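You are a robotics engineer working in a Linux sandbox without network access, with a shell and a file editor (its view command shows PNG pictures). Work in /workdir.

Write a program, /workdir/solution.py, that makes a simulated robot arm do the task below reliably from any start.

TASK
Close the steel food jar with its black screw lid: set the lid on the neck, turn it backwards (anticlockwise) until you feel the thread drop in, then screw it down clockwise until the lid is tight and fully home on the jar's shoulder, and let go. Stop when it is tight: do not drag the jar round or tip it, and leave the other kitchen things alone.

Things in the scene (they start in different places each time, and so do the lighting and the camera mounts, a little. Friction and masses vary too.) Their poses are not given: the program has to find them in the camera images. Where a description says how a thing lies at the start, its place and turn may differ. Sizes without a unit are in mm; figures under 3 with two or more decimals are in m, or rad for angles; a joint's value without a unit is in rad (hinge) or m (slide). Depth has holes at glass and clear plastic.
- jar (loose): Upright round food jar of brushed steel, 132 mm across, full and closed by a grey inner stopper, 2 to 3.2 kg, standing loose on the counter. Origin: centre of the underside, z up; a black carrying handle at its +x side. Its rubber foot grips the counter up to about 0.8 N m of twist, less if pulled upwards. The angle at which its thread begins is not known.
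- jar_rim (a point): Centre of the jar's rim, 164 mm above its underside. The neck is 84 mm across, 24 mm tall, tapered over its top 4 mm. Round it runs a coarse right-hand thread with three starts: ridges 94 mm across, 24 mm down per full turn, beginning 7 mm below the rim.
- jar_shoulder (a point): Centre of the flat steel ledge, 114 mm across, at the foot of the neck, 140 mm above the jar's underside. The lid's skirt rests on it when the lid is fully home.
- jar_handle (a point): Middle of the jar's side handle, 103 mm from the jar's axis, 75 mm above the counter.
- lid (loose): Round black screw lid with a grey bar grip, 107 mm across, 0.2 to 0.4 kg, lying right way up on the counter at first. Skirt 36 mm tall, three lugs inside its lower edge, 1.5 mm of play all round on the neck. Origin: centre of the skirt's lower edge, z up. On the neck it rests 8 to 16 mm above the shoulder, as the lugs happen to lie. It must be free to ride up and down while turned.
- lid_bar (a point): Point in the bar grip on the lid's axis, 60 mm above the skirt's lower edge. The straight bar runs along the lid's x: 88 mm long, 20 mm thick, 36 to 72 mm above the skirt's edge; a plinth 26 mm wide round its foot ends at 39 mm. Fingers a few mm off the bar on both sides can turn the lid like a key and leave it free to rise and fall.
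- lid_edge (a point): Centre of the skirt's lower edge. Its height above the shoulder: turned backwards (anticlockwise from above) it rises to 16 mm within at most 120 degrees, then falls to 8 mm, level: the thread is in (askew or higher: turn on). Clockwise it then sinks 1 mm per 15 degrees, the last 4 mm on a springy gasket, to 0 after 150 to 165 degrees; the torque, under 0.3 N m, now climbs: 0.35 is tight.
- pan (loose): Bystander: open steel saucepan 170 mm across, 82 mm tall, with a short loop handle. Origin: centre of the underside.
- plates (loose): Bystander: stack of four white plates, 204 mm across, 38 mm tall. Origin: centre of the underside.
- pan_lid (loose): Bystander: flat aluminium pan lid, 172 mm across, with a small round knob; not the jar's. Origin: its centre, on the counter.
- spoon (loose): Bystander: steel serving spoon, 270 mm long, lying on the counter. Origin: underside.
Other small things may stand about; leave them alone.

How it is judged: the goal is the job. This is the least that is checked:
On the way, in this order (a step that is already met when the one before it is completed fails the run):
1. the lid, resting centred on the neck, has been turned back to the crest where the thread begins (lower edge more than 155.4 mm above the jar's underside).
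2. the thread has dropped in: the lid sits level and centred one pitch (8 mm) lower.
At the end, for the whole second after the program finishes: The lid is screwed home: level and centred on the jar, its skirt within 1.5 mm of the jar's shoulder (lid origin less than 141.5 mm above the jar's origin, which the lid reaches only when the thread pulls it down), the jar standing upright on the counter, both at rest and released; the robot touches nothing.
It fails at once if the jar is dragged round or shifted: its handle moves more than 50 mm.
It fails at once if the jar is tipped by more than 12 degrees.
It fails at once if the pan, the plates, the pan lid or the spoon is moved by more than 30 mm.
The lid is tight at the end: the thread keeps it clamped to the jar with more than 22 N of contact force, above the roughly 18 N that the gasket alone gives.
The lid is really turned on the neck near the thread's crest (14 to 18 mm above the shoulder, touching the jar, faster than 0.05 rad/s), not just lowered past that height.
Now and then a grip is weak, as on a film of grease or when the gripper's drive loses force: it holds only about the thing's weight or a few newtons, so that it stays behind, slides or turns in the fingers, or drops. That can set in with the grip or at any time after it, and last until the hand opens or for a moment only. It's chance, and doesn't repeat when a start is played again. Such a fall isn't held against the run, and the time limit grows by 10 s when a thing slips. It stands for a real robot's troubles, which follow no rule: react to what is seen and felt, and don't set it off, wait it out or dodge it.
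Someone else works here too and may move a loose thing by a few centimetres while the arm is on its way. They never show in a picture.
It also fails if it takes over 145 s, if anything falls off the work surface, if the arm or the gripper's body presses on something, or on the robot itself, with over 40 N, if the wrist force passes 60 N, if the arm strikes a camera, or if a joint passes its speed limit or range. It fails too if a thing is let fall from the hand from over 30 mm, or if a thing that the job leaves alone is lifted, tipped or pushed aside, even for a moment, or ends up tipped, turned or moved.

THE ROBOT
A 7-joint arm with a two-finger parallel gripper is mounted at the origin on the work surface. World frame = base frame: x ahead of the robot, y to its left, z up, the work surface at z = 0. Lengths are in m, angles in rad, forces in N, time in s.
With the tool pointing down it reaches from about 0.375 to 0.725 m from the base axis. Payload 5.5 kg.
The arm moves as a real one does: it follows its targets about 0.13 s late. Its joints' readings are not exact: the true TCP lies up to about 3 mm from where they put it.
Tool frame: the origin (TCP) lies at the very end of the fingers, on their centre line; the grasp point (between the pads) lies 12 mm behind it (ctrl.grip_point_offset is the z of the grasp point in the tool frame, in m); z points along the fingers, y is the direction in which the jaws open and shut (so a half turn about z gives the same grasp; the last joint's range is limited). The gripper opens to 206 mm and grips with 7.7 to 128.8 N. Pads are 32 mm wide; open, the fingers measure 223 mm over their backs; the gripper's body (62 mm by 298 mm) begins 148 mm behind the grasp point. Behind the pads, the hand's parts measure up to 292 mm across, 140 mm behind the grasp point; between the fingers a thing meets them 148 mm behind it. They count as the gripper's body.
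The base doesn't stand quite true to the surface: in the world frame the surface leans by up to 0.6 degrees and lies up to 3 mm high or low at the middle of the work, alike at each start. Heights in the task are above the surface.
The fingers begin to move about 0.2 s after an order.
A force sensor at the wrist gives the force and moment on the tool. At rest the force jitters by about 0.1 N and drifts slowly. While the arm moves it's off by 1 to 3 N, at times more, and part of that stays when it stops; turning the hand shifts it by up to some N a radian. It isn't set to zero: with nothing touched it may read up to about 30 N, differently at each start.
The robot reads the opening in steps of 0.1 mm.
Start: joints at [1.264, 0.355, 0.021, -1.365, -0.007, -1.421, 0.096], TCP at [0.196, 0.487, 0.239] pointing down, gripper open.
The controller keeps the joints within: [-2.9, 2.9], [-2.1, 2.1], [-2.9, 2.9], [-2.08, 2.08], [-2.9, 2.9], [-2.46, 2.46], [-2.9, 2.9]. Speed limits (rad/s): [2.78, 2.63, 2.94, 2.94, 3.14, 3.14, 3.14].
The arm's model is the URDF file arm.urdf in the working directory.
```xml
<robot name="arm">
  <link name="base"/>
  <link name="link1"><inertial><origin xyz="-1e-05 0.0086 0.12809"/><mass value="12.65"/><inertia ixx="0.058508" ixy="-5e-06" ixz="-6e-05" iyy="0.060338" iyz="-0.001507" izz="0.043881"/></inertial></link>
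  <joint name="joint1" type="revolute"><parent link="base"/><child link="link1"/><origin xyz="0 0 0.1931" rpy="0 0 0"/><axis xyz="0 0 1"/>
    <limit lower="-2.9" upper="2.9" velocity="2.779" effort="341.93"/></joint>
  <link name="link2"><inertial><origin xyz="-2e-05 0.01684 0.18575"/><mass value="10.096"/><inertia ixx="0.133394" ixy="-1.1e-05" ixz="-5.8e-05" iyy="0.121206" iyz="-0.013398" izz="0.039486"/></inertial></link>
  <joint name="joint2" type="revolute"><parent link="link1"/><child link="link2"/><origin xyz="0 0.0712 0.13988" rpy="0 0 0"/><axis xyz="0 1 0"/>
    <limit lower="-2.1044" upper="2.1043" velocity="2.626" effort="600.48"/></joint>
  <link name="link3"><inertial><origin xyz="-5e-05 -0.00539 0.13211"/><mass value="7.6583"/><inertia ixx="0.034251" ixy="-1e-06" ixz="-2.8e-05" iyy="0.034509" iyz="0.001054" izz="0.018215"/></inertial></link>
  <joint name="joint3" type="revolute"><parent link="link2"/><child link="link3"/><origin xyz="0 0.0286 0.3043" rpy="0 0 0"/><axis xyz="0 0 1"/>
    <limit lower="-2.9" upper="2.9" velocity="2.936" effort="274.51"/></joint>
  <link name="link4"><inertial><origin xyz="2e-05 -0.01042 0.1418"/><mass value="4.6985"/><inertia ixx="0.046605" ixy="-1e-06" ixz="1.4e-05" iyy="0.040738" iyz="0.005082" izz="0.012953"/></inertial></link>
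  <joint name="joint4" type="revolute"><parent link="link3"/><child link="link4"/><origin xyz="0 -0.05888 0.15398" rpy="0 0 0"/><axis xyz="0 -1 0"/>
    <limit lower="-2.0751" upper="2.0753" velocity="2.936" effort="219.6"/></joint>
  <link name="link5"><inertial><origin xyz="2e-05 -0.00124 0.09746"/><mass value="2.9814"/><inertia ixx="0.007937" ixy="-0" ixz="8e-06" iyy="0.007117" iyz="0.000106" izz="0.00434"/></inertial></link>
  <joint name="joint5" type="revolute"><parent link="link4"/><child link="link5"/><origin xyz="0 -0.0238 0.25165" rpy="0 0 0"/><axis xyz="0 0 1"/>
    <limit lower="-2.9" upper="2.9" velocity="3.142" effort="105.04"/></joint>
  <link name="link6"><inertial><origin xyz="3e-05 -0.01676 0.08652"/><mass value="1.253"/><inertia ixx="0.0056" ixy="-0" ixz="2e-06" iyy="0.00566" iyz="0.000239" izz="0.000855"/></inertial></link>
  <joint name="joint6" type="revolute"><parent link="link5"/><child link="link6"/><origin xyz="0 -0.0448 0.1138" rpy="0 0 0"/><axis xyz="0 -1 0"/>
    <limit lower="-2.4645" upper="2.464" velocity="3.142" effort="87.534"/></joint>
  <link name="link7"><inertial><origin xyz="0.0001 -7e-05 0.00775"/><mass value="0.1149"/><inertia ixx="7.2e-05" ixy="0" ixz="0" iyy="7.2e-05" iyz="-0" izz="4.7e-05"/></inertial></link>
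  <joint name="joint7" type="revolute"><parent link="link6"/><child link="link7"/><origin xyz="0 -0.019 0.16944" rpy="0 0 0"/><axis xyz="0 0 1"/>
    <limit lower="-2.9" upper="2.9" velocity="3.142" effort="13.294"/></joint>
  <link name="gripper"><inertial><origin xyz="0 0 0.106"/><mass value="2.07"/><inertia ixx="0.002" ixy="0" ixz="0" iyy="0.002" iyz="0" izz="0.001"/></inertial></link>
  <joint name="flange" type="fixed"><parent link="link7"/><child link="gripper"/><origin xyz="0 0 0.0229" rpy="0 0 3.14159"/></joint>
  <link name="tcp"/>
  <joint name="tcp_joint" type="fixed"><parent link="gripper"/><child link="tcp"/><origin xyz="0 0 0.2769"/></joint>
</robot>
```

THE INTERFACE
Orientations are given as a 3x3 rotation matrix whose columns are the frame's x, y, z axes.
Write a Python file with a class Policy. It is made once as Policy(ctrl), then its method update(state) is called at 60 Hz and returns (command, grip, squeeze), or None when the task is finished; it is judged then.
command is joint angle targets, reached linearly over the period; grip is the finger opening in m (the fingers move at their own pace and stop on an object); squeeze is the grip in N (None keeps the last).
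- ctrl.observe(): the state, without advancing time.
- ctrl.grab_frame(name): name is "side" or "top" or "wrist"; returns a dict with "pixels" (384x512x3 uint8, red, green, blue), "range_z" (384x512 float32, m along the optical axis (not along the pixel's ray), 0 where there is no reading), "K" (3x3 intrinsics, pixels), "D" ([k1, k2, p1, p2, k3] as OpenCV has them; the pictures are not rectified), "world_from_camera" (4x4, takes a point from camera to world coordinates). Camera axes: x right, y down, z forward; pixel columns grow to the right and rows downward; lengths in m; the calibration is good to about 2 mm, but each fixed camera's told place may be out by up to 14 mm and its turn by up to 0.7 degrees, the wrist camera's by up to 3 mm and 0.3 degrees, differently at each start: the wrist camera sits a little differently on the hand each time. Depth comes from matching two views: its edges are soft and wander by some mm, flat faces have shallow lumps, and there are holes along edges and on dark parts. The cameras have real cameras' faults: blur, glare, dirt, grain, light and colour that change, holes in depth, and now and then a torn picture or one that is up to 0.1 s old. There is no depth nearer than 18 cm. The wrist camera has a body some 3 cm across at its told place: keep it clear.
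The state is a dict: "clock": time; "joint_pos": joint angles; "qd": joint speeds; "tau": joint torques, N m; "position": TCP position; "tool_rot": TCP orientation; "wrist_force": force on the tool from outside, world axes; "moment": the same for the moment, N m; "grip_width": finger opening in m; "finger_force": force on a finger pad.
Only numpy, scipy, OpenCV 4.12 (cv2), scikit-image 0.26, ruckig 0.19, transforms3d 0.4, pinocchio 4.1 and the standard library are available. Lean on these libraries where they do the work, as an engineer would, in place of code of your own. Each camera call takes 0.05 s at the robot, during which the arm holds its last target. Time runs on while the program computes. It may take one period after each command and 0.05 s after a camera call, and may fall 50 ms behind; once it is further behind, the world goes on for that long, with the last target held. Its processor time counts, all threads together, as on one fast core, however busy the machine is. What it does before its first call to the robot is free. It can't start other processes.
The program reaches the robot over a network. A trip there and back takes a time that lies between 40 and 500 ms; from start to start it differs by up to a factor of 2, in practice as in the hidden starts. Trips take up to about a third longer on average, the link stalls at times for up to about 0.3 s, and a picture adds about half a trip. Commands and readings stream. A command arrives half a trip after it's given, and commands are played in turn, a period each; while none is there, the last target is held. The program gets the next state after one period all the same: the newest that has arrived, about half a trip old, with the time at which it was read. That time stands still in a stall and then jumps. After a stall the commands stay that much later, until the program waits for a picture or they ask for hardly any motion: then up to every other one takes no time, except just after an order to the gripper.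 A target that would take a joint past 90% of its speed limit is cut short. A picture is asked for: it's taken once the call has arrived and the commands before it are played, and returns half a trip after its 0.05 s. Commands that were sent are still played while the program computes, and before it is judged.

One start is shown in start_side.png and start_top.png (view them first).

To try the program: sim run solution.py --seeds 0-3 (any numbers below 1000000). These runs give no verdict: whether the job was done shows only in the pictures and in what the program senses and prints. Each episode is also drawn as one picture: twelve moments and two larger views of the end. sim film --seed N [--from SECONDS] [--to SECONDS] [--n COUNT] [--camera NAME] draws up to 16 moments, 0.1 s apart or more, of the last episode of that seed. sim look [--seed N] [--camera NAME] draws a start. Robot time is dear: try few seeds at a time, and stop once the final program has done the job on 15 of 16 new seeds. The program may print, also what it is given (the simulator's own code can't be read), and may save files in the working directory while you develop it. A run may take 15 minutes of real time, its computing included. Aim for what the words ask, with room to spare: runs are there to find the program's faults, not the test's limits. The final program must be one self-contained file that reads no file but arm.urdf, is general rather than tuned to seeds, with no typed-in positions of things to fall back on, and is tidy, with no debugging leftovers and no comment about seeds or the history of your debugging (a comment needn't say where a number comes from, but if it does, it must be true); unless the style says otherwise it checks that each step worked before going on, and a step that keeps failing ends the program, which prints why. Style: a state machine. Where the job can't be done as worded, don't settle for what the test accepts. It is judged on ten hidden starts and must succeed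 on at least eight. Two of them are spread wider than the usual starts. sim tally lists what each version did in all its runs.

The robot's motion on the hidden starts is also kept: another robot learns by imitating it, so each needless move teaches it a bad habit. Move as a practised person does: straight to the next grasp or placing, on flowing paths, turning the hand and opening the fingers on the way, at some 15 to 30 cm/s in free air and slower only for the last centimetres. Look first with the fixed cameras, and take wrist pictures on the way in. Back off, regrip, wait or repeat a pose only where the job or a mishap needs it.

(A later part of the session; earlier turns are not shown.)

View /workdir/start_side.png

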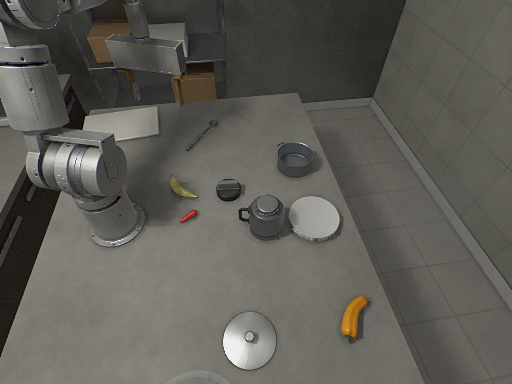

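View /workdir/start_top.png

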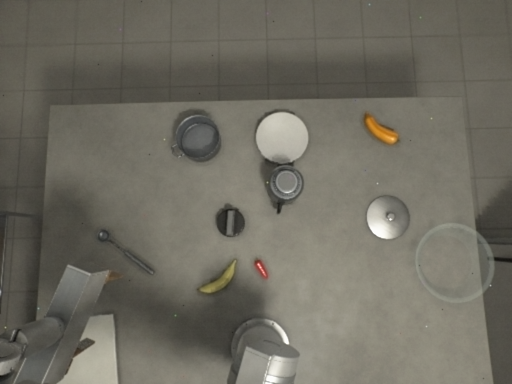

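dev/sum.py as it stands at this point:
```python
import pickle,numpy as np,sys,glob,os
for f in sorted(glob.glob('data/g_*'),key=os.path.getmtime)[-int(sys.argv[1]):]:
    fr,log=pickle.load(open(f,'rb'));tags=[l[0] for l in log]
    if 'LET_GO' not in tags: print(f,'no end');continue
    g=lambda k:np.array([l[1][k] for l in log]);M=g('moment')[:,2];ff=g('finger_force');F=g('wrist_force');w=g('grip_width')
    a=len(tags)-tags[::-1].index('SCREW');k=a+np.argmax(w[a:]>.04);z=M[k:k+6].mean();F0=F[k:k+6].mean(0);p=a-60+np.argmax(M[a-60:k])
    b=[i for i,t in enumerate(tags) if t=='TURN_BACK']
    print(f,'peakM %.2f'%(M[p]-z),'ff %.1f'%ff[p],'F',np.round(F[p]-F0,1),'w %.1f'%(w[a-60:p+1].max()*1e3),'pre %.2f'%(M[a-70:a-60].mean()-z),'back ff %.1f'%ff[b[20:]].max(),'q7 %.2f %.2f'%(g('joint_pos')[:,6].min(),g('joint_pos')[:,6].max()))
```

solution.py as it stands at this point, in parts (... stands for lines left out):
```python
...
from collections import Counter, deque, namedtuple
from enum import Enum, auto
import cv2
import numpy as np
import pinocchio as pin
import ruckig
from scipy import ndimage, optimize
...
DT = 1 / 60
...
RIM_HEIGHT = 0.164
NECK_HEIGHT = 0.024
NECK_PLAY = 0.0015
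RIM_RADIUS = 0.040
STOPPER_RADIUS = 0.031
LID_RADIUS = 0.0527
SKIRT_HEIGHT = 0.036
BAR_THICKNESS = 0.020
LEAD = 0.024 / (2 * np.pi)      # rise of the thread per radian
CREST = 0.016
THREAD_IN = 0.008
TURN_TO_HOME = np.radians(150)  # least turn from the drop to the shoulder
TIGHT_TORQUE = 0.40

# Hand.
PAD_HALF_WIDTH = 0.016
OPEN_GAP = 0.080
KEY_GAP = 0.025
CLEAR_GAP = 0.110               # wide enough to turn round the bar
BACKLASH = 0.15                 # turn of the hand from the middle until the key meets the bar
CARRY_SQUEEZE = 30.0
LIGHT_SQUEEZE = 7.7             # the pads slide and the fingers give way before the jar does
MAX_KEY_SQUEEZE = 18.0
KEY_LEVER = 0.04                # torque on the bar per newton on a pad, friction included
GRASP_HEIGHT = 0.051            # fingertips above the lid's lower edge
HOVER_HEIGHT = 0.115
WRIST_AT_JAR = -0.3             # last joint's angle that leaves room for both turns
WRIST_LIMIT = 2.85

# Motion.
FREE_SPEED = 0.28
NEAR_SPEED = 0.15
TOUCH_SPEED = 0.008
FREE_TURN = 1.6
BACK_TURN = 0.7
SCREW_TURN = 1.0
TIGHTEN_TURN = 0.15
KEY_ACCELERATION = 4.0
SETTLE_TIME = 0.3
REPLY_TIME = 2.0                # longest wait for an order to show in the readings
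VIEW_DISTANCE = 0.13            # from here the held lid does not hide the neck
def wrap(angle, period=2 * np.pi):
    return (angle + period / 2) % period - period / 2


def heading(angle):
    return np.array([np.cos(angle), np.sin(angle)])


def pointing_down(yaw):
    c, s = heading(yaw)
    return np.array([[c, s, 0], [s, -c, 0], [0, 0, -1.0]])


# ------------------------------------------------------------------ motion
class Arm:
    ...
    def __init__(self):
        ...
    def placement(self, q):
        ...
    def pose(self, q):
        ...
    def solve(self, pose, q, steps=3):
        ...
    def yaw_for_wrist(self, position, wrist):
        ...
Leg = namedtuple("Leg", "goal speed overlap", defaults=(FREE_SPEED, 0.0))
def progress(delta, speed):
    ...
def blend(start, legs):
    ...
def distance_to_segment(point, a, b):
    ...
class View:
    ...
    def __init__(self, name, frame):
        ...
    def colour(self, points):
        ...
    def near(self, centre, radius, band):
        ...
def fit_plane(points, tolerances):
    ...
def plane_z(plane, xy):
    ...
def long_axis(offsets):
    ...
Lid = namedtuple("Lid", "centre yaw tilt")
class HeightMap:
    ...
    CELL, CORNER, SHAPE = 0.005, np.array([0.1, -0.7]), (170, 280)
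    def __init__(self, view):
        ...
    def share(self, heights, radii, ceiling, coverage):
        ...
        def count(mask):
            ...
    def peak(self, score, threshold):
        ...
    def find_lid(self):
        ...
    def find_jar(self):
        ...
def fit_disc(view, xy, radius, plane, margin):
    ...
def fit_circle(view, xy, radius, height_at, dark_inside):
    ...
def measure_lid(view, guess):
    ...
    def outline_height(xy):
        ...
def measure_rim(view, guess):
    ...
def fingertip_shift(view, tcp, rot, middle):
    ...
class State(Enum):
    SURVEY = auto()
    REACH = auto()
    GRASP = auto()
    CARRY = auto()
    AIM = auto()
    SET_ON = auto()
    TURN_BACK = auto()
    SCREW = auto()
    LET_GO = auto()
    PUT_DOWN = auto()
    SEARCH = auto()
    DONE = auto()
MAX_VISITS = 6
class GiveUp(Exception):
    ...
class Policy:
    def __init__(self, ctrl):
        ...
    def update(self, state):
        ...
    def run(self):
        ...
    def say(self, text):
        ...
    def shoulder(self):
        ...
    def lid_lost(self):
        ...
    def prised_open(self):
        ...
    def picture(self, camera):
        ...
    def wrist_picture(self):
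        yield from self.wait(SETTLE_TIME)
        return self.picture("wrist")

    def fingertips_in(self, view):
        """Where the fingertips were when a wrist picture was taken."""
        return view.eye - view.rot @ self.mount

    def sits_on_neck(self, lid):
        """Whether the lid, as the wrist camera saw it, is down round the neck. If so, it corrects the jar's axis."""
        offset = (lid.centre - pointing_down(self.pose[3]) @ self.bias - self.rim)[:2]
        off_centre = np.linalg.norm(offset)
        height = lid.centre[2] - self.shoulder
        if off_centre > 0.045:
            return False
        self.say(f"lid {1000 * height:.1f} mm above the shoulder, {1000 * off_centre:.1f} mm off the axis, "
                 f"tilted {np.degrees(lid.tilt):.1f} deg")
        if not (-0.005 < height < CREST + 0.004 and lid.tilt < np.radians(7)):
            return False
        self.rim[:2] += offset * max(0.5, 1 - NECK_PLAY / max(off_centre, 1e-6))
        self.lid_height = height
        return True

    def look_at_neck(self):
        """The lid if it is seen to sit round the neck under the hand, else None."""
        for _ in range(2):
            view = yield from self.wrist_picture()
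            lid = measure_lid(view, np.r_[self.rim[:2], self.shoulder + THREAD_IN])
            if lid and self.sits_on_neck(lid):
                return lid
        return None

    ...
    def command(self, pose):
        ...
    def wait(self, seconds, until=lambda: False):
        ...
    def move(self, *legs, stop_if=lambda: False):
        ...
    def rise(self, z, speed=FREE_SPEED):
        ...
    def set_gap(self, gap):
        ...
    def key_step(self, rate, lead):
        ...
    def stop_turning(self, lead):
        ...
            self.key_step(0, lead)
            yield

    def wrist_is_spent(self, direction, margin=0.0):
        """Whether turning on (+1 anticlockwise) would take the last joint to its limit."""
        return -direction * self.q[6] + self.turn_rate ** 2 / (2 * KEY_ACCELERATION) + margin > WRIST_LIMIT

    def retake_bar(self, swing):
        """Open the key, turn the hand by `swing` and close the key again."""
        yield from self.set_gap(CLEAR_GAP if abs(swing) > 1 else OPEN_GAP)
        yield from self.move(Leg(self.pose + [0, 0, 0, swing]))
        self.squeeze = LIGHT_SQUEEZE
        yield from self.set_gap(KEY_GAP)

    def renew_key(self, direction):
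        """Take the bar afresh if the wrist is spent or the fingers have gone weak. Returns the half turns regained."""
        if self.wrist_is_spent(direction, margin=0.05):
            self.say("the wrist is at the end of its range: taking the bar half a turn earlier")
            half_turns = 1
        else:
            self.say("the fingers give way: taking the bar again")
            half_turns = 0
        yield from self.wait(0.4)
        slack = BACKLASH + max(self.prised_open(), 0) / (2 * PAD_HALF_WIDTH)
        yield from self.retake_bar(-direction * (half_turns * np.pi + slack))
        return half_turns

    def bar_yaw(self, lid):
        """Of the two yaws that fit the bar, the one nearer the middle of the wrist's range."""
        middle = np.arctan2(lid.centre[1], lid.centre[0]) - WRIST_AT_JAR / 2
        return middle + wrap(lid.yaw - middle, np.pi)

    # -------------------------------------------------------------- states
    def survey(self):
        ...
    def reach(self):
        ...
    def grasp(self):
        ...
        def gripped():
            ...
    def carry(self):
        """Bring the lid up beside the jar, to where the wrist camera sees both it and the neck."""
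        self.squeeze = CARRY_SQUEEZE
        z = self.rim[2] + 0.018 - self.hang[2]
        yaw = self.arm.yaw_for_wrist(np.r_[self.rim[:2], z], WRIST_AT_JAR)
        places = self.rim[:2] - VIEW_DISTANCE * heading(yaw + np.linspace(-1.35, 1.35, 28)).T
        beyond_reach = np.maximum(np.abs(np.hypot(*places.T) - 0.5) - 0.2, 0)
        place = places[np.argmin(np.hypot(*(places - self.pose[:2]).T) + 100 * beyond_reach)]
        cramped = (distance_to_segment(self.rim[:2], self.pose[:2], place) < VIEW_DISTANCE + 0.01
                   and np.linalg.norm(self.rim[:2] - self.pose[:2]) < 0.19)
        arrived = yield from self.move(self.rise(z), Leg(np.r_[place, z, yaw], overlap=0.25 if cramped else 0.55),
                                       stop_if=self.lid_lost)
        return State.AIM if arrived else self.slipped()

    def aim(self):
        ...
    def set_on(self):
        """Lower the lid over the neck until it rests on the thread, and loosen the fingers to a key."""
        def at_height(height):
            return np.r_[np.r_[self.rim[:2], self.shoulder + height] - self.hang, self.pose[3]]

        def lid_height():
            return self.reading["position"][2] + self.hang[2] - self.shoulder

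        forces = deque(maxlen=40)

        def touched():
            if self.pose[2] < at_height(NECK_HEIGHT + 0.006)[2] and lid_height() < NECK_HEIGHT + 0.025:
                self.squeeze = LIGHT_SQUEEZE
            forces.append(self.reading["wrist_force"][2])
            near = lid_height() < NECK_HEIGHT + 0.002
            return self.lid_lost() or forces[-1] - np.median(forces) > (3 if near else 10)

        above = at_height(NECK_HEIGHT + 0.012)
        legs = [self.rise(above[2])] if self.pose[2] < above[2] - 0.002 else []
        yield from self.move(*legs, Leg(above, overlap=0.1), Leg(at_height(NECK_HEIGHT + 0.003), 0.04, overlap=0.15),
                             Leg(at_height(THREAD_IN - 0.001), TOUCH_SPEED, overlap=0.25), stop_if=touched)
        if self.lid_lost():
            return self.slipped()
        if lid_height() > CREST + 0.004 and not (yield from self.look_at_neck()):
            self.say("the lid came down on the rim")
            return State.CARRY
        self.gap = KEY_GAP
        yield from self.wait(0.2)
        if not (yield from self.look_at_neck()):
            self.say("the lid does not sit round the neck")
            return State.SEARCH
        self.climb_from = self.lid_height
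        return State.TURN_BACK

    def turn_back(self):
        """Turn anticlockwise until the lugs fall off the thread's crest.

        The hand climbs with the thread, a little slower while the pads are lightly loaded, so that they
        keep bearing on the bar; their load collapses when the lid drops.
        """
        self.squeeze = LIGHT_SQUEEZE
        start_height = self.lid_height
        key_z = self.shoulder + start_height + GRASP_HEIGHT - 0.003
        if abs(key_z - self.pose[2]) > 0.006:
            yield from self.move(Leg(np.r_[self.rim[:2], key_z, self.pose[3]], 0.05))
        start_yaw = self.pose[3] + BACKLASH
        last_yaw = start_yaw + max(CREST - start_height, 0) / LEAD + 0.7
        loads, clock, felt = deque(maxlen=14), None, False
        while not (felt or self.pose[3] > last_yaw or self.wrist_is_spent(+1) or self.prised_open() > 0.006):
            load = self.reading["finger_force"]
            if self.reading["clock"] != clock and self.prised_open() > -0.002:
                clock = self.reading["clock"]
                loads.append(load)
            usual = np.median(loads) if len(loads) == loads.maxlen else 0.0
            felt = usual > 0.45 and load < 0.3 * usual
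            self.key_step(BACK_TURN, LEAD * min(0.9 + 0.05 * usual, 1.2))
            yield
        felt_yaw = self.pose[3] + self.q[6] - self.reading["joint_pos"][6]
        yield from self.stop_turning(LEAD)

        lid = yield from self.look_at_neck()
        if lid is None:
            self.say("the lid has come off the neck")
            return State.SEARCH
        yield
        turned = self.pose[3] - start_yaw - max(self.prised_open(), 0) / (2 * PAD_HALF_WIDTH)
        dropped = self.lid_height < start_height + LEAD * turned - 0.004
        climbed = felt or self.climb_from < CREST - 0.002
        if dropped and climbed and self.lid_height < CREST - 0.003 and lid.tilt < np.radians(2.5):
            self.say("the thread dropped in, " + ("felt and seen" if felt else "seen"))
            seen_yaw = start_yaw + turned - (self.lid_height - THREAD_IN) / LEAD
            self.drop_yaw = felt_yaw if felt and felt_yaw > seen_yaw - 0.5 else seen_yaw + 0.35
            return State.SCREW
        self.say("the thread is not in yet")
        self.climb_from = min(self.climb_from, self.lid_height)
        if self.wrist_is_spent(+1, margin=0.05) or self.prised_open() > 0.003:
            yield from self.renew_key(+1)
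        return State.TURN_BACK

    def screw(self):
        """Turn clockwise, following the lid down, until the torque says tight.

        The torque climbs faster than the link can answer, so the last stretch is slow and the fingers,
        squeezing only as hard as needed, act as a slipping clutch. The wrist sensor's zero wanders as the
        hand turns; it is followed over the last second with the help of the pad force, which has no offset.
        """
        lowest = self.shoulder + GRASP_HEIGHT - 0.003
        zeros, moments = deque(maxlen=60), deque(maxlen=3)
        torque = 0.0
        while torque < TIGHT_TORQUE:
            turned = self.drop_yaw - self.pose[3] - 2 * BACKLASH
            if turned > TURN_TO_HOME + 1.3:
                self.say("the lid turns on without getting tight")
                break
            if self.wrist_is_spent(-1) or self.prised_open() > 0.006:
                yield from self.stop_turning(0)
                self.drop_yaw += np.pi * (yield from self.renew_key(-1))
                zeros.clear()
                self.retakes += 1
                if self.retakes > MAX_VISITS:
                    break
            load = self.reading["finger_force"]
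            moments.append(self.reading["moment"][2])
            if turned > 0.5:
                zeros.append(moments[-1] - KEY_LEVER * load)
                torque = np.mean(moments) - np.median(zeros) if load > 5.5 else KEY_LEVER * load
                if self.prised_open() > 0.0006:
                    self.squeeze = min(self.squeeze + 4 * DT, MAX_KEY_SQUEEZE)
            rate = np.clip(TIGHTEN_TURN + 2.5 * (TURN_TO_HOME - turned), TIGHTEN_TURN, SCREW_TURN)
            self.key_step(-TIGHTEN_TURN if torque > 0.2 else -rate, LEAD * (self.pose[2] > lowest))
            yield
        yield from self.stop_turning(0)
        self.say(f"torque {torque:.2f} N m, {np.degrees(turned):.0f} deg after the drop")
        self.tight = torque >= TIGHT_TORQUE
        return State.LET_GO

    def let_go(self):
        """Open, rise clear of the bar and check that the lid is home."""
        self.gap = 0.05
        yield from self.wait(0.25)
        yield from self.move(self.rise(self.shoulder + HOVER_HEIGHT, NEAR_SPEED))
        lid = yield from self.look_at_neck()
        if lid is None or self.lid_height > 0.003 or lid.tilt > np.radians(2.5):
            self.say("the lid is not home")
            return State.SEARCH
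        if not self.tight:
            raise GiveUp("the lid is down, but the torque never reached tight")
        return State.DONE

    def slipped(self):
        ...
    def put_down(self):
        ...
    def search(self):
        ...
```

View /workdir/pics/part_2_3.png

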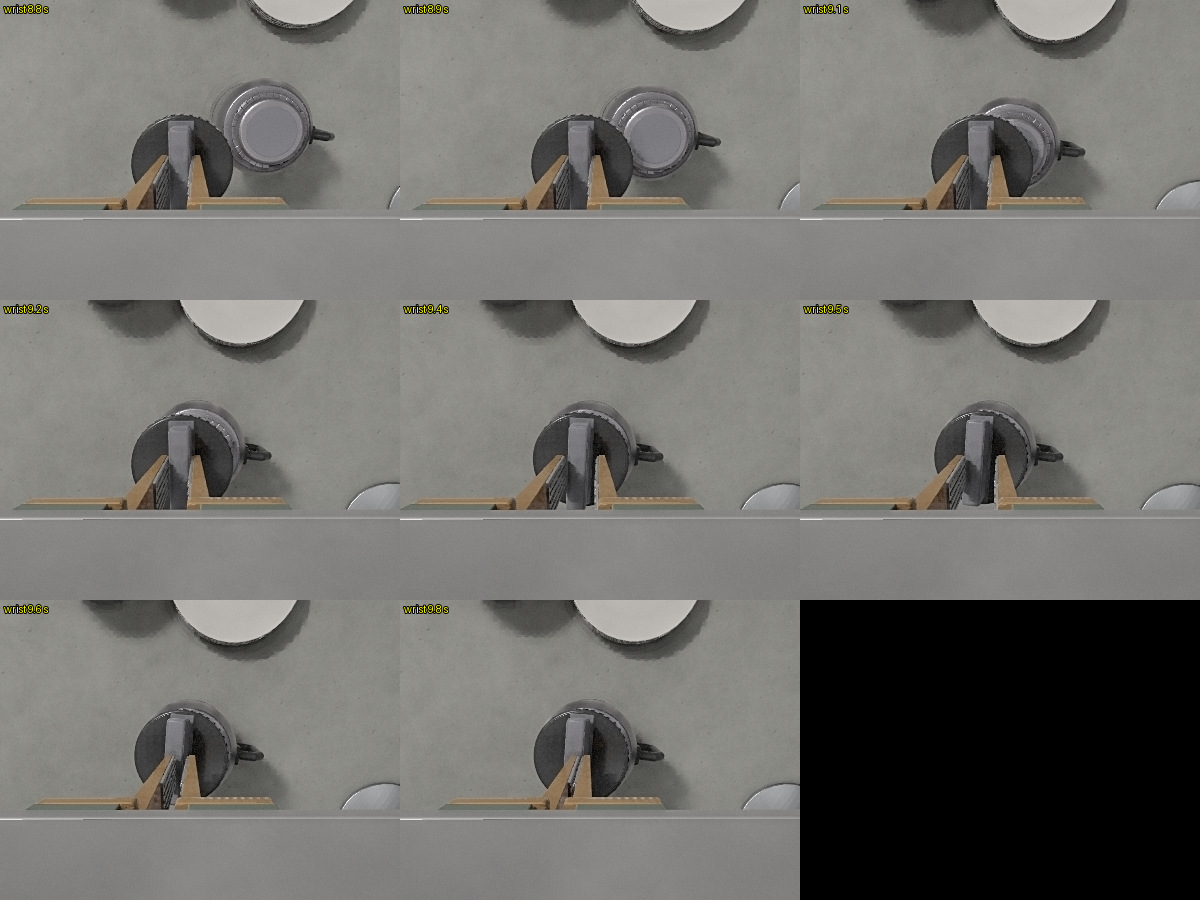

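```bash
cd /workdir; python - <<'E'
s=open('solution.py').read()
def rep(a,b,n=1):
    global s
    assert s.count(a)==n,a
    s=s.replace(a,b)
rep('CARRY_SQUEEZE = 30.0\n','CARRY_SQUEEZE = 16.0            # ample for the lid, yet the pads slide before the wrist is overloaded\n')
rep("GRASP_HEIGHT = 0.051            # fingertips above the lid's lower edge","GRASP_HEIGHT = 0.048            # fingertips above the lid's lower edge")
rep("BACKLASH = 0.15                 # turn of the hand from the middle until the key meets the bar\n","")
rep('''def pointing_down(yaw):''','''def key_slack(gap):
    """How far the hand turns from the middle until pads `gap` apart meet the bar."""
    return np.arccos(BAR_THICKNESS / np.hypot(gap, 2 * PAD_HALF_WIDTH)) - np.arctan2(2 * PAD_HALF_WIDTH, gap)


BACKLASH = key_slack(KEY_GAP)


def pointing_down(yaw):''')
i=s.index('    def retake_bar'); j=s.index('    def bar_yaw')
s=s[:i]+'''    def renew_key(self, direction):
        """Take the bar afresh when the wrist is spent or the fingers have gone weak. Returns the yaw regained."""
        spent = self.wrist_is_spent(direction, margin=0.05)
        self.say(("the wrist is at the end of its range" if spent else "the fingers give way") + ": taking the bar again")
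        self.gap, self.squeeze = CLEAR_GAP, LIGHT_SQUEEZE
        yield from self.wait(0.5)
        swing = np.pi * spent + key_slack(min(self.reading["grip_width"], self.widest_key))
        yield from self.set_gap(CLEAR_GAP)
        yield from self.move(Leg(self.pose - [0, 0, 0, direction * swing]))
        yield from self.set_gap(KEY_GAP)
        return np.pi * spent

'''.replace('''        self.gap, self.squeeze = CLEAR_GAP, LIGHT_SQUEEZE
        yield from self.wait(0.5)
        swing = np.pi * spent + key_slack(min(self.reading["grip_width"], self.widest_key))
''','''        yield from self.wait(REPLY_TIME, lambda: abs(self.reading["joint_pos"][6] - self.q[6]) < 0.03)
        swing = np.pi * spent + key_slack(self.reading["grip_width"])
        self.squeeze = LIGHT_SQUEEZE
''')+s[j:]
rep("self.drop_yaw += np.pi * (yield from self.renew_key(-1))","self.drop_yaw += yield from self.renew_key(-1)")
rep("turned = self.pose[3] - start_yaw - max(self.prised_open(), 0) / (2 * PAD_HALF_WIDTH)",
    'turned = self.pose[3] - start_yaw + BACKLASH - key_slack(self.reading["grip_width"])')
rep('''        lowest = self.shoulder + GRASP_HEIGHT - 0.003
''','''        lowest = self.shoulder + GRASP_HEIGHT
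''')
rep("start_height + GRASP_HEIGHT - 0.003","start_height + GRASP_HEIGHT")
rep('''        if abs(key_z - self.pose[2]) > 0.006:
            yield from self.move(Leg(np.r_[self.rim[:2], key_z, self.pose[3]], 0.05))
        start_yaw = self.pose[3] + BACKLASH
''','''        if abs(key_z - self.pose[2]) > 0.003:
            yield from self.move(Leg(np.r_[self.rim[:2], key_z, self.pose[3] + 0.8 * BACKLASH * first], 0.05))
'''.replace(" + 0.8 * BACKLASH * first","")+'''        start_yaw = self.pose[3] + BACKLASH
''')
rep("if abs(key_z - self.pose[2]) > 0.003:","if abs(key_z - self.pose[2]) > 0.006:")
rep("def sits_on_neck(self, lid):","def sits_on_neck(self, lid, max_tilt=ASKEW):")
rep("lid.tilt < np.radians(7)):","lid.tilt < max_tilt):")
rep("def look_at_neck(self):","def look_at_neck(self, max_tilt=ASKEW):")
rep("if lid and self.sits_on_neck(lid):","if lid and self.sits_on_neck(lid, max_tilt):")
rep("and not (yield from self.look_at_neck()):\n            self.say(\"the lid came","and not (yield from self.look_at_neck(LEVEL)):\n            self.say(\"the lid came")
rep("np.radians(2.5)","LEVEL",2)
rep("TIGHT_TORQUE = 0.40\n","TIGHT_TORQUE = 0.40\nLEVEL = np.radians(2.5)\nASKEW = np.radians(7)           # the most that a lid round the neck can lean\n")
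rep('''            if self.pose[2] < at_height(NECK_HEIGHT + 0.006)[2] and lid_height() < NECK_HEIGHT + 0.025:
''','''            if self.pose[2] < at_height(NECK_HEIGHT + 0.003)[2] and lid_height() < NECK_HEIGHT + 0.025:
''')
rep('''        above = at_height(NECK_HEIGHT + 0.012)
        legs = [self.rise(above[2])] if self.pose[2] < above[2] - 0.002 else []
        yield from self.move(*legs, Leg(above, overlap=0.1), Leg(at_height(NECK_HEIGHT + 0.003), 0.04, overlap=0.15),
''','''        above = at_height(NECK_HEIGHT + 0.014)
        legs = [self.rise(above[2])] if self.pose[2] < above[2] - 0.004 else []
        yield from self.move(*legs, Leg(above, overlap=0.1), Leg(at_height(NECK_HEIGHT + 0.004), 0.05, overlap=0.3),
''')
rep("TOUCH_SPEED = 0.008","TOUCH_SPEED = 0.007")
rep("z = self.rim[2] + 0.018 - self.hang[2]","z = self.rim[2] + 0.017 - self.hang[2]")
open('solution.py','w').write(s)
E
sed -n '/^class Policy/,$p' solution.py; sed -i "s/^MODES=.*/MODES=[(501,484,'over'),(481,587,'moved'),(548,427,'over'),(496,487,'over')]/" dev/inj.py; cat solution.py dev/tail.py dev/inj.py > dev/x4.py; sim run dev/x4.py --seeds 0-3; python dev/sum.py 4
```

```text
class Policy:
    def __init__(self, ctrl):
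        self.ctrl = ctrl
        self.arm = Arm()
        self.handlers = {
            State.SURVEY: self.survey, State.REACH: self.reach, State.GRASP: self.grasp,
            State.CARRY: self.carry, State.AIM: self.aim, State.SET_ON: self.set_on,
            State.TURN_BACK: self.turn_back, State.SCREW: self.screw, State.LET_GO: self.let_go,
            State.PUT_DOWN: self.put_down, State.SEARCH: self.search,
        }
        self.machine = self.run()

        self.reading = ctrl.observe()
        self.q = np.array(self.reading["joint_pos"], float)
        self.pose = self.arm.pose(self.q)
        self.turn_rate = 0.0
        self.gap, self.squeeze = self.reading["grip_width"], CARRY_SQUEEZE

        self.mount = None               # wrist camera's told place in the tool frame
        self.bias = np.zeros(3)         # how far off that camera sees things, in the tool frame
        self.lid = None                 # the lid where it lies
        self.rim = None                 # centre of the jar's rim
        self.rest_place = None          # a free place on the counter for the lid
        self.hang = None                # the held lid's lower edge, relative to the fingertips
        self.lid_height = None          # the lid's height once it is on the neck
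        self.climb_from = None          # the height from which it has been turned up the thread
        self.drop_yaw = None            # the hand's yaw when the thread dropped in
        self.retakes = 0                # how often the bar was taken again while screwing
        self.tight = False

    def update(self, state):
        self.reading = state
        try:
            next(self.machine)
        except StopIteration:
            return None
        return self.q, self.gap, self.squeeze

    def run(self):
        state, visits = State.SURVEY, Counter()
        try:
            while state is not State.DONE:
                visits[state] += 1
                if visits[state] > MAX_VISITS:
                    raise GiveUp(f"{state.name} keeps failing")
                self.say(state.name)
                state = yield from self.handlers[state]()
            self.say("done: the lid is tight and home")
        except GiveUp as reason:
            self.say(f"giving up: {reason}")

    def say(self, text):
        print(f"{self.reading['clock']:5.1f} s  {text}")

    # -------------------------------------------------------------- senses

    @property
    def shoulder(self):
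        return self.rim[2] - NECK_HEIGHT

    def lid_lost(self):
        return self.reading["grip_width"] < BAR_THICKNESS - 0.005

    def prised_open(self):
        """How far the bar has forced the key apart."""
        return self.reading["grip_width"] - KEY_GAP

    def picture(self, camera):
        return View(camera, self.ctrl.grab_frame(camera))

    def wrist_picture(self):
        yield from self.wait(SETTLE_TIME)
        return self.picture("wrist")

    def fingertips_in(self, view):
        """Where the fingertips were when a wrist picture was taken."""
        return view.eye - view.rot @ self.mount

    def sits_on_neck(self, lid, max_tilt=ASKEW):
        """Whether the lid, as the wrist camera saw it, is down round the neck. If so, it corrects the jar's axis."""
        offset = (lid.centre - pointing_down(self.pose[3]) @ self.bias - self.rim)[:2]
        off_centre = np.linalg.norm(offset)
        height = lid.centre[2] - self.shoulder
        if off_centre > 0.045:
            return False
        self.say(f"lid {1000 * height:.1f} mm above the shoulder, {1000 * off_centre:.1f} mm off the axis, "
                 f"tilted {np.degrees(lid.tilt):.1f} deg")
        if not (-0.005 < height < CREST + 0.004 and lid.tilt < max_tilt):
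            return False
        self.rim[:2] += offset * max(0.5, 1 - NECK_PLAY / max(off_centre, 1e-6))
        self.lid_height = height
        return True

    def look_at_neck(self, max_tilt=ASKEW):
        """The lid if it is seen to sit round the neck under the hand, else None."""
        for _ in range(2):
            view = yield from self.wrist_picture()
            lid = measure_lid(view, np.r_[self.rim[:2], self.shoulder + THREAD_IN])
            if lid and self.sits_on_neck(lid, max_tilt):
                return lid
        return None

    # -------------------------------------------------------------- moves

    def command(self, pose):
        self.pose = pose
        self.q = self.arm.solve(pose, self.q)

    def wait(self, seconds, until=lambda: False):
        """Hold still; returns whether `until` came true in time."""
        for _ in range(round(seconds / DT)):
            if until():
                return True
            yield
        return False

    def move(self, *legs, stop_if=lambda: False):
        """Follow the legs. If `stop_if` comes true, brake along the path and return False."""
        poses = blend(self.pose, legs)
        index, pace, braking = 0.0, 1.0, False
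        while pace > 0:
            braking = braking or stop_if()
            pace -= braking * DT / 0.15
            before = int(index)
            if before >= len(poses) - 1:
                self.command(poses[-1])
                yield
                break
            self.command(poses[before] + (index - before) * (poses[before + 1] - poses[before]))
            index += pace
            yield
        return not braking

    def rise(self, z, speed=FREE_SPEED):
        """A leg straight up to at least `z`."""
        return Leg(np.r_[self.pose[:2], max(self.pose[2], z), self.pose[3]], speed)

    def set_gap(self, gap):
        self.gap = gap
        if not (yield from self.wait(REPLY_TIME, lambda: abs(self.reading["grip_width"] - gap) < 0.002)):
            self.say(f"the fingers stay at {1000 * self.reading['grip_width']:.0f} mm, not {1000 * gap:.0f} mm")

    def key_step(self, rate, lead):
        """One period of turning about the jar's axis, climbing `lead` per radian."""
        self.turn_rate += np.clip(rate - self.turn_rate, -KEY_ACCELERATION * DT, KEY_ACCELERATION * DT)
        turn = self.turn_rate * DT
        centring = np.clip((self.rim[:2] - self.pose[:2]) * 6, -0.015, 0.015) * DT
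        self.command(self.pose + np.r_[centring, lead * turn, turn])

    def stop_turning(self, lead):
        while self.turn_rate != 0:
            self.key_step(0, lead)
            yield

    def wrist_is_spent(self, direction, margin=0.0):
        """Whether turning on (+1 anticlockwise) would take the last joint to its limit."""
        return -direction * self.q[6] + self.turn_rate ** 2 / (2 * KEY_ACCELERATION) + margin > WRIST_LIMIT

    def renew_key(self, direction):
        """Take the bar afresh when the wrist is spent or the fingers have gone weak. Returns the yaw regained."""
        spent = self.wrist_is_spent(direction, margin=0.05)
        self.say(("the wrist is at the end of its range" if spent else "the fingers give way") + ": taking the bar again")
        yield from self.wait(REPLY_TIME, lambda: abs(self.reading["joint_pos"][6] - self.q[6]) < 0.03)
        swing = np.pi * spent + key_slack(self.reading["grip_width"])
        self.squeeze = LIGHT_SQUEEZE
        yield from self.set_gap(CLEAR_GAP)
        yield from self.move(Leg(self.pose - [0, 0, 0, direction * swing]))
        yield from self.set_gap(KEY_GAP)
        return np.pi * spent

    def bar_yaw(self, lid):
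        """Of the two yaws that fit the bar, the one nearer the middle of the wrist's range."""
        middle = np.arctan2(lid.centre[1], lid.centre[0]) - WRIST_AT_JAR / 2
        return middle + wrap(lid.yaw - middle, np.pi)

    # -------------------------------------------------------------- states

    def survey(self):
        """Find the lid and the jar with the fixed cameras."""
        for name in ("top", "side"):
            scene = HeightMap(self.picture(name))
            self.lid = self.lid or scene.find_lid()
            self.rim = scene.find_jar() if self.rim is None else self.rim
            if self.lid and self.rim is not None:
                camera = self.picture("wrist")
                self.mount = camera.rot.T @ (camera.eye - self.reading["position"])
                return State.REACH
            yield
        self.say("the lid is not seen" if self.lid is None else "the jar is not seen")
        return State.SURVEY

    def reach(self):
        """Go over the lid and measure it with the wrist camera."""
        if not 0.33 < np.linalg.norm(self.lid.centre[:2]) < 0.77:
            raise GiveUp("the lid is out of reach")
        self.gap = OPEN_GAP
        hover = np.r_[self.lid.centre + [0, 0, HOVER_HEIGHT], self.bar_yaw(self.lid)]
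        over_jar = max(self.rim[2] + 0.05, hover[2])
        if distance_to_segment(self.rim[:2], self.pose[:2], hover[:2]) < 0.15:
            yield from self.move(self.rise(over_jar), Leg(np.r_[hover[:2], over_jar, hover[3]], overlap=0.3),
                                 Leg(hover, overlap=0.55))
        else:
            yield from self.move(Leg(hover))
        for _ in range(2):
            view = yield from self.wrist_picture()
            scene = HeightMap(view)
            rough = scene.find_lid()
            lid = rough and measure_lid(view, rough.centre)
            if lid:
                if self.rest_place is None:
                    self.rim[2] = plane_z(scene.counter, self.rim[:2]) + RIM_HEIGHT
                shift = np.linalg.norm(lid.centre - self.lid.centre)
                self.lid = lid
                return State.GRASP if shift < 0.06 else State.REACH
        self.say("the lid is not under the hand")
        return State.SEARCH

    def grasp(self):
        """Go down round the bar and close on it; only to a key if the lid already sits on the neck."""
        on_neck = self.sits_on_neck(self.lid)
        yaw = self.pose[3] + wrap(self.lid.yaw - self.pose[3], np.pi)
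        centre = self.lid.centre - pointing_down(self.pose[3]) @ self.bias
        free = self.reading["wrist_force"][2]
        arrived = yield from self.move(Leg(np.r_[centre[:2], self.pose[2], yaw], NEAR_SPEED),
                                       Leg(np.r_[centre + [0, 0, GRASP_HEIGHT], yaw], NEAR_SPEED, overlap=0.45),
                                       stop_if=lambda: self.reading["wrist_force"][2] - free > 12)
        if not arrived:
            self.say("the fingers met something on the way down")
            return State.SEARCH
        if on_neck:
            self.squeeze, self.climb_from = LIGHT_SQUEEZE, self.lid_height
            yield from self.set_gap(KEY_GAP)
            return State.TURN_BACK

        def gripped():
            return (abs(self.reading["grip_width"] - BAR_THICKNESS) < 0.002
                    and self.reading["finger_force"] > CARRY_SQUEEZE / 2)

        for _ in range(2):
            self.gap, self.squeeze = 0.0, CARRY_SQUEEZE
            yield from self.wait(REPLY_TIME, lambda: gripped() or self.lid_lost())
            if gripped():
                self.rest_place = self.pose.copy() if self.rest_place is None else self.rest_place
                self.hang = np.array([0, 0, -GRASP_HEIGHT])
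                return State.CARRY
            self.say(f"no firm grip: {1000 * self.reading['grip_width']:.0f} mm, {self.reading['finger_force']:.0f} N")
            if self.lid_lost():
                break
            yield from self.set_gap(OPEN_GAP)
        return State.SEARCH

    def carry(self):
        """Bring the lid up beside the jar, to where the wrist camera sees both it and the neck."""
        self.squeeze = CARRY_SQUEEZE
        z = self.rim[2] + 0.017 - self.hang[2]
        yaw = self.arm.yaw_for_wrist(np.r_[self.rim[:2], z], WRIST_AT_JAR)
        places = self.rim[:2] - VIEW_DISTANCE * heading(yaw + np.linspace(-1.35, 1.35, 28)).T
        beyond_reach = np.maximum(np.abs(np.hypot(*places.T) - 0.5) - 0.2, 0)
        place = places[np.argmin(np.hypot(*(places - self.pose[:2]).T) + 100 * beyond_reach)]
        cramped = (distance_to_segment(self.rim[:2], self.pose[:2], place) < VIEW_DISTANCE + 0.01
                   and np.linalg.norm(self.rim[:2] - self.pose[:2]) < 0.19)
        arrived = yield from self.move(self.rise(z), Leg(np.r_[place, z, yaw], overlap=0.25 if cramped else 0.55),
                                       stop_if=self.lid_lost)
        return State.AIM if arrived else self.slipped()

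    def aim(self):
        """Measure the neck and the held lid in one picture, so that the camera's own error cancels."""
        rot = pointing_down(self.pose[3])
        for _ in range(2):
            view = yield from self.wrist_picture()
            tcp = self.fingertips_in(view)
            lid = measure_lid(view, tcp + self.hang)
            rim, confirmed = HeightMap(view).find_jar(), False
            if rim is not None:
                rim, confirmed = measure_rim(view, rim)
                ahead, aside, _ = (rim - tcp) @ rot
                if not confirmed and (ahead < -0.01 or np.hypot(ahead, aside) < VIEW_DISTANCE - 0.02):
                    self.say("the neck is partly hidden")
                    self.rim = rim
                    return State.CARRY
            if lid and confirmed:
                break
        if lid is None or lid.tilt > np.radians(5):
            yield
            if self.lid_lost():
                return self.slipped()
            self.say("the lid has turned in the fingers")
            return State.PUT_DOWN
        if rim is None:
            self.say("the jar is not where it was")
            for name in ("top", "side"):
                rim = HeightMap(self.picture(name)).find_jar()
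                if rim is not None:
                    self.rim[:2] = rim[:2]
                    break
            return State.CARRY
        middle = (lid.centre - tcp) @ rot[:, 1]
        self.bias = np.array([fingertip_shift(view, tcp, rot, middle), middle, 0])
        self.rim, self.hang = rim - rot @ self.bias, lid.centre - rot @ self.bias - tcp
        return State.SET_ON

    def set_on(self):
        """Lower the lid over the neck until it rests on the thread, and loosen the fingers to a key."""
        def at_height(height):
            return np.r_[np.r_[self.rim[:2], self.shoulder + height] - self.hang, self.pose[3]]

        def lid_height():
            return self.reading["position"][2] + self.hang[2] - self.shoulder

        forces = deque(maxlen=40)

        def touched():
            if self.pose[2] < at_height(NECK_HEIGHT + 0.003)[2] and lid_height() < NECK_HEIGHT + 0.025:
                self.squeeze = LIGHT_SQUEEZE
            forces.append(self.reading["wrist_force"][2])
            near = lid_height() < NECK_HEIGHT + 0.002
            return self.lid_lost() or forces[-1] - np.median(forces) > (3 if near else 10)

        above = at_height(NECK_HEIGHT + 0.014)
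        legs = [self.rise(above[2])] if self.pose[2] < above[2] - 0.004 else []
        yield from self.move(*legs, Leg(above, overlap=0.1), Leg(at_height(NECK_HEIGHT + 0.004), 0.05, overlap=0.3),
                             Leg(at_height(THREAD_IN - 0.001), TOUCH_SPEED, overlap=0.25), stop_if=touched)
        if self.lid_lost():
            return self.slipped()
        if lid_height() > CREST + 0.004 and not (yield from self.look_at_neck(LEVEL)):
            self.say("the lid came down on the rim")
            return State.CARRY
        self.gap = KEY_GAP
        yield from self.wait(0.2)
        if not (yield from self.look_at_neck()):
            self.say("the lid does not sit round the neck")
            return State.SEARCH
        self.climb_from = self.lid_height
        return State.TURN_BACK

    def turn_back(self):
        """Turn anticlockwise until the lugs fall off the thread's crest.

        The hand climbs with the thread, a little slower while the pads are lightly loaded, so that they
        keep bearing on the bar; their load collapses when the lid drops.
        """
        self.squeeze = LIGHT_SQUEEZE
        start_height = self.lid_height
        key_z = self.shoulder + start_height + GRASP_HEIGHT
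        if abs(key_z - self.pose[2]) > 0.006:
            yield from self.move(Leg(np.r_[self.rim[:2], key_z, self.pose[3]], 0.05))
        start_yaw = self.pose[3] + BACKLASH
        last_yaw = start_yaw + max(CREST - start_height, 0) / LEAD + 0.7
        loads, clock, felt = deque(maxlen=14), None, False
        while not (felt or self.pose[3] > last_yaw or self.wrist_is_spent(+1) or self.prised_open() > 0.006):
            load = self.reading["finger_force"]
            if self.reading["clock"] != clock and self.prised_open() > -0.002:
                clock = self.reading["clock"]
                loads.append(load)
            usual = np.median(loads) if len(loads) == loads.maxlen else 0.0
            felt = usual > 0.45 and load < 0.3 * usual
            self.key_step(BACK_TURN, LEAD * min(0.9 + 0.05 * usual, 1.2))
            yield
        felt_yaw = self.pose[3] + self.q[6] - self.reading["joint_pos"][6]
        yield from self.stop_turning(LEAD)

        lid = yield from self.look_at_neck()
        if lid is None:
            self.say("the lid has come off the neck")
            return State.SEARCH
        yield
        turned = self.pose[3] - start_yaw + BACKLASH - key_slack(self.reading["grip_width"])
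        dropped = self.lid_height < start_height + LEAD * turned - 0.004
        climbed = felt or self.climb_from < CREST - 0.002
        if dropped and climbed and self.lid_height < CREST - 0.003 and lid.tilt < LEVEL:
            self.say("the thread dropped in, " + ("felt and seen" if felt else "seen"))
            seen_yaw = start_yaw + turned - (self.lid_height - THREAD_IN) / LEAD
            self.drop_yaw = felt_yaw if felt and felt_yaw > seen_yaw - 0.5 else seen_yaw + 0.35
            return State.SCREW
        self.say("the thread is not in yet")
        self.climb_from = min(self.climb_from, self.lid_height)
        if self.wrist_is_spent(+1, margin=0.05) or self.prised_open() > 0.003:
            yield from self.renew_key(+1)
        return State.TURN_BACK

    def screw(self):
        """Turn clockwise, following the lid down, until the torque says tight.

        The torque climbs faster than the link can answer, so the last stretch is slow and the fingers,
        squeezing only as hard as needed, act as a slipping clutch. The wrist sensor's zero wanders as the
        hand turns; it is followed over the last second with the help of the pad force, which has no offset.
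        """
        lowest = self.shoulder + GRASP_HEIGHT
        zeros, moments = deque(maxlen=60), deque(maxlen=3)
        torque = 0.0
        while torque < TIGHT_TORQUE:
            turned = self.drop_yaw - self.pose[3] - 2 * BACKLASH
            if turned > TURN_TO_HOME + 1.3:
                self.say("the lid turns on without getting tight")
                break
            if self.wrist_is_spent(-1) or self.prised_open() > 0.006:
                yield from self.stop_turning(0)
                self.drop_yaw += yield from self.renew_key(-1)
                zeros.clear()
                self.retakes += 1
                if self.retakes > MAX_VISITS:
                    break
            load = self.reading["finger_force"]
            moments.append(self.reading["moment"][2])
            if turned > 0.5:
                zeros.append(moments[-1] - KEY_LEVER * load)
                torque = np.mean(moments) - np.median(zeros) if load > 5.5 else KEY_LEVER * load
                if self.prised_open() > 0.0006:
                    self.squeeze = min(self.squeeze + 4 * DT, MAX_KEY_SQUEEZE)
            rate = np.clip(TIGHTEN_TURN + 2.5 * (TURN_TO_HOME - turned), TIGHTEN_TURN, SCREW_TURN)
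            self.key_step(-TIGHTEN_TURN if torque > 0.2 else -rate, LEAD * (self.pose[2] > lowest))
            yield
        yield from self.stop_turning(0)
        self.say(f"torque {torque:.2f} N m, {np.degrees(turned):.0f} deg after the drop")
        self.tight = torque >= TIGHT_TORQUE
        return State.LET_GO

    def let_go(self):
        """Open, rise clear of the bar and check that the lid is home."""
        self.gap = 0.05
        yield from self.wait(0.25)
        yield from self.move(self.rise(self.shoulder + HOVER_HEIGHT, NEAR_SPEED))
        lid = yield from self.look_at_neck()
        if lid is None or self.lid_height > 0.003 or lid.tilt > LEVEL:
            self.say("the lid is not home")
            return State.SEARCH
        if not self.tight:
            raise GiveUp("the lid is down, but the torque never reached tight")
        return State.DONE

    def slipped(self):
        self.say("the lid slipped out of the hand")
        return State.SEARCH

    def put_down(self):
        """Stand the lid back on the counter so that it can be grasped afresh."""
        place = self.rest_place
        above = np.r_[place[:2], self.pose[2], place[3]]
        held = yield from self.move(Leg(above), Leg(place + [0, 0, 0.03, 0], overlap=0.3), stop_if=self.lid_lost)
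        if held:
            self.squeeze = LIGHT_SQUEEZE
            yield from self.move(Leg(place, 0.03))
        return State.SEARCH

    def search(self):
        """After a mishap: open the hand, get it out of the way and find the lid again."""
        self.gap = OPEN_GAP
        yield from self.wait(0.3)
        on_jar = np.linalg.norm(self.pose[:2] - self.rim[:2]) < 0.1
        yield from self.move(self.rise((self.shoulder + CREST if on_jar else 0) + HOVER_HEIGHT))
        yield from self.wait(SETTLE_TIME)
        for name in ("wrist", "top", "side"):
            lid = HeightMap(self.picture(name)).find_lid()
            if lid:
                self.lid = lid
                return State.REACH
        self.say("no lid lying right way up is seen")
        aside = np.r_[0.45 * heading(np.arctan2(self.pose[1], self.pose[0]) + 0.35), 0.3, self.pose[3] + 0.35]
        yield from self.move(self.rise(aside[2]), Leg(aside, overlap=0.3))
        return State.SEARCH
seed 0: ran (25.45 s, 0.17 s of it while the program computed)
  peaks (forces smoothed over 0.04 s; joint_speed as a share of its limit): {'wrist_N': 35.13, 'joint_speed': 0.39}
  printed:
      0.0 s  SURVEY
      0.0 s  REACH
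    MODE over
      4.8 s  GRASP
      7.2 s  CARRY
      9.3 s  AIM
      9.6 s  SET_ON
     12.3 s  lid 13.3 mm above the shoulder, 2.7 mm off the axis, tilted 0.4 deg
     13.4 s  lid 13.5 mm above the shoulder, 1.0 mm off the axis, tilted 0.6 deg
     13.4 s  TURN_BACK
     16.7 s  lid 9.1 mm above the shoulder, 0.3 mm off the axis, tilted 0.6 deg
     17.3 s  the thread dropped in, felt and seen
     17.3 s  SCREW
     22.0 s  torque 0.40 N m, 156 deg after the drop
     22.0 s  LET_GO
     23.4 s  lid -0.8 mm above the shoulder, 0.6 mm off the axis, tilted 0.7 deg
     23.4 s  done: the lid is tight and home
    log 503_487 bias [-0.0016      0.00112556  0.        ] hang [ 0.00231095  0.00168672 -0.04812027]
seed 1: ran (36.7 s, 0.31 s of it while the program computed)
  peaks (forces smoothed over 0.04 s; joint_speed as a share of its limit): {'wrist_N': 23.25, 'joint_speed': 0.32}
  printed:
      0.0 s  SURVEY
      0.0 s  REACH
    MODE moved
      3.5 s  GRASP
      5.9 s  CARRY
      7.9 s  AIM
      8.2 s  SET_ON
     11.8 s  lid 21.0 mm above the shoulder, 4.7 mm off the axis, tilted 4.0 deg
     12.7 s  lid 21.0 mm above the shoulder, 4.4 mm off the axis, tilted 4.1 deg
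     12.7 s  the lid came down on the rim
     12.7 s  CARRY
     14.4 s  AIM
     14.7 s  SET_ON
     19.8 s  lid 11.3 mm above the shoulder, 2.2 mm off the axis, tilted 0.7 deg
     19.8 s  TURN_BACK
     22.5 s  lid 14.0 mm above the shoulder, 1.6 mm off the axis, tilted 1.7 deg
     23.1 s  the thread is not in yet
     23.1 s  the fingers give way: taking the bar again
     25.8 s  TURN_BACK
     27.6 s  lid 10.0 mm above the shoulder, 2.7 mm off the axis, tilted 1.8 deg
     28.1 s  the thread dropped in, felt and seen
     28.1 s  SCREW
     33.1 s  torque 0.40 N m, 155 deg after the drop
     33.1 s  LET_GO
     34.6 s  lid -0.6 mm above the shoulder, 3.0 mm off the axis, tilted 0.8 deg
     34.6 s  done: the lid is tight and home
    log 482_587 bias [-0.0014     -0.00390972  0.        ] hang [-0.00170826 -0.00013973 -0.04671402]
seed 2: ran (25.03 s, 0.24 s of it while the program computed)
  peaks (forces smoothed over 0.04 s; joint_speed as a share of its limit): {'wrist_N': 28.09, 'joint_speed': 0.32}; upsets: ['lid was moved 19 mm at 3.2 s']
  printed:
      0.0 s  SURVEY
      0.0 s  REACH
    MODE over
      3.8 s  GRASP
      6.1 s  CARRY
      7.7 s  AIM
      8.0 s  SET_ON
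     10.5 s  lid 11.3 mm above the shoulder, 2.6 mm off the axis, tilted 1.1 deg
     11.5 s  lid 11.4 mm above the shoulder, 1.2 mm off the axis, tilted 1.0 deg
     11.5 s  TURN_BACK
     15.5 s  lid 8.9 mm above the shoulder, 0.3 mm off the axis, tilted 0.6 deg
     16.0 s  the thread dropped in, felt and seen
     16.0 s  SCREW
     21.7 s  torque 0.40 N m, 165 deg after the drop
     21.7 s  LET_GO
     23.1 s  lid -0.9 mm above the shoulder, 1.0 mm off the axis, tilted 0.5 deg
     23.1 s  done: the lid is tight and home
    log 547_428 bias [-0.0014      0.00233454  0.        ] hang [ 0.00104441  0.00098009 -0.04780575]
seed 3: ran (23.03 s, 0.13 s of it while the program computed)
  peaks (forces smoothed over 0.04 s; joint_speed as a share of its limit): {'wrist_N': 25.38, 'joint_speed': 0.6}; upsets: ['lid was moved 25 mm at 2.4 s']
  printed:
      0.0 s  SURVEY
      0.0 s  REACH
    MODE over
      3.4 s  GRASP
      5.8 s  CARRY
      7.2 s  AIM
      7.5 s  SET_ON
      9.9 s  lid 15.4 mm above the shoulder, 0.4 mm off the axis, tilted 1.0 deg
     11.0 s  lid 15.5 mm above the shoulder, 0.8 mm off the axis, tilted 1.1 deg
     11.0 s  TURN_BACK
     13.7 s  lid 9.5 mm above the shoulder, 2.3 mm off the axis, tilted 0.8 deg
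     14.2 s  the thread dropped in, felt and seen
     14.2 s  SCREW
     19.7 s  torque 0.41 N m, 164 deg after the drop
     19.7 s  LET_GO
     21.1 s  lid -0.1 mm above the shoulder, 0.8 mm off the axis, tilted 0.7 deg
     21.1 s  done: the lid is tight and home
    log 496_487 bias [0.0004    0.0008151 0.       ] hang [-0.00058596 -0.00011715 -0.04849374]
seed 0 drawn, picture: /workdir/pics/film_29_0.png
seed 1 drawn, picture: /workdir/pics/film_29_1.png
seed 2 drawn, picture: /workdir/pics/film_29_2.png
seed 3 drawn, picture: /workdir/pics/film_29_3.png
4 run
data/g_496_487.pkl peakM 0.61 ff 11.0 F [-1.9  0.1 10. ] w 27.7 pre 0.09 back ff 6.7 q7 -0.94 2.61
data/g_547_428.pkl peakM 0.50 ff 10.2 F [-1.6 -6.6 14.5] w 26.9 pre 0.12 back ff 8.7 q7 -1.86 1.70
data/g_503_487.pkl peakM 0.38 ff 9.6 F [-7.8 -0.1 21.5] w 26.1 pre 0.12 back ff 10.2 q7 -1.35 2.09
data/g_482_587.pkl peakM 0.39 ff 12.6 F [-7.3  9.2 15.2] w 26.4 pre 0.24 back ff 11.0 q7 -1.99 1.44
```

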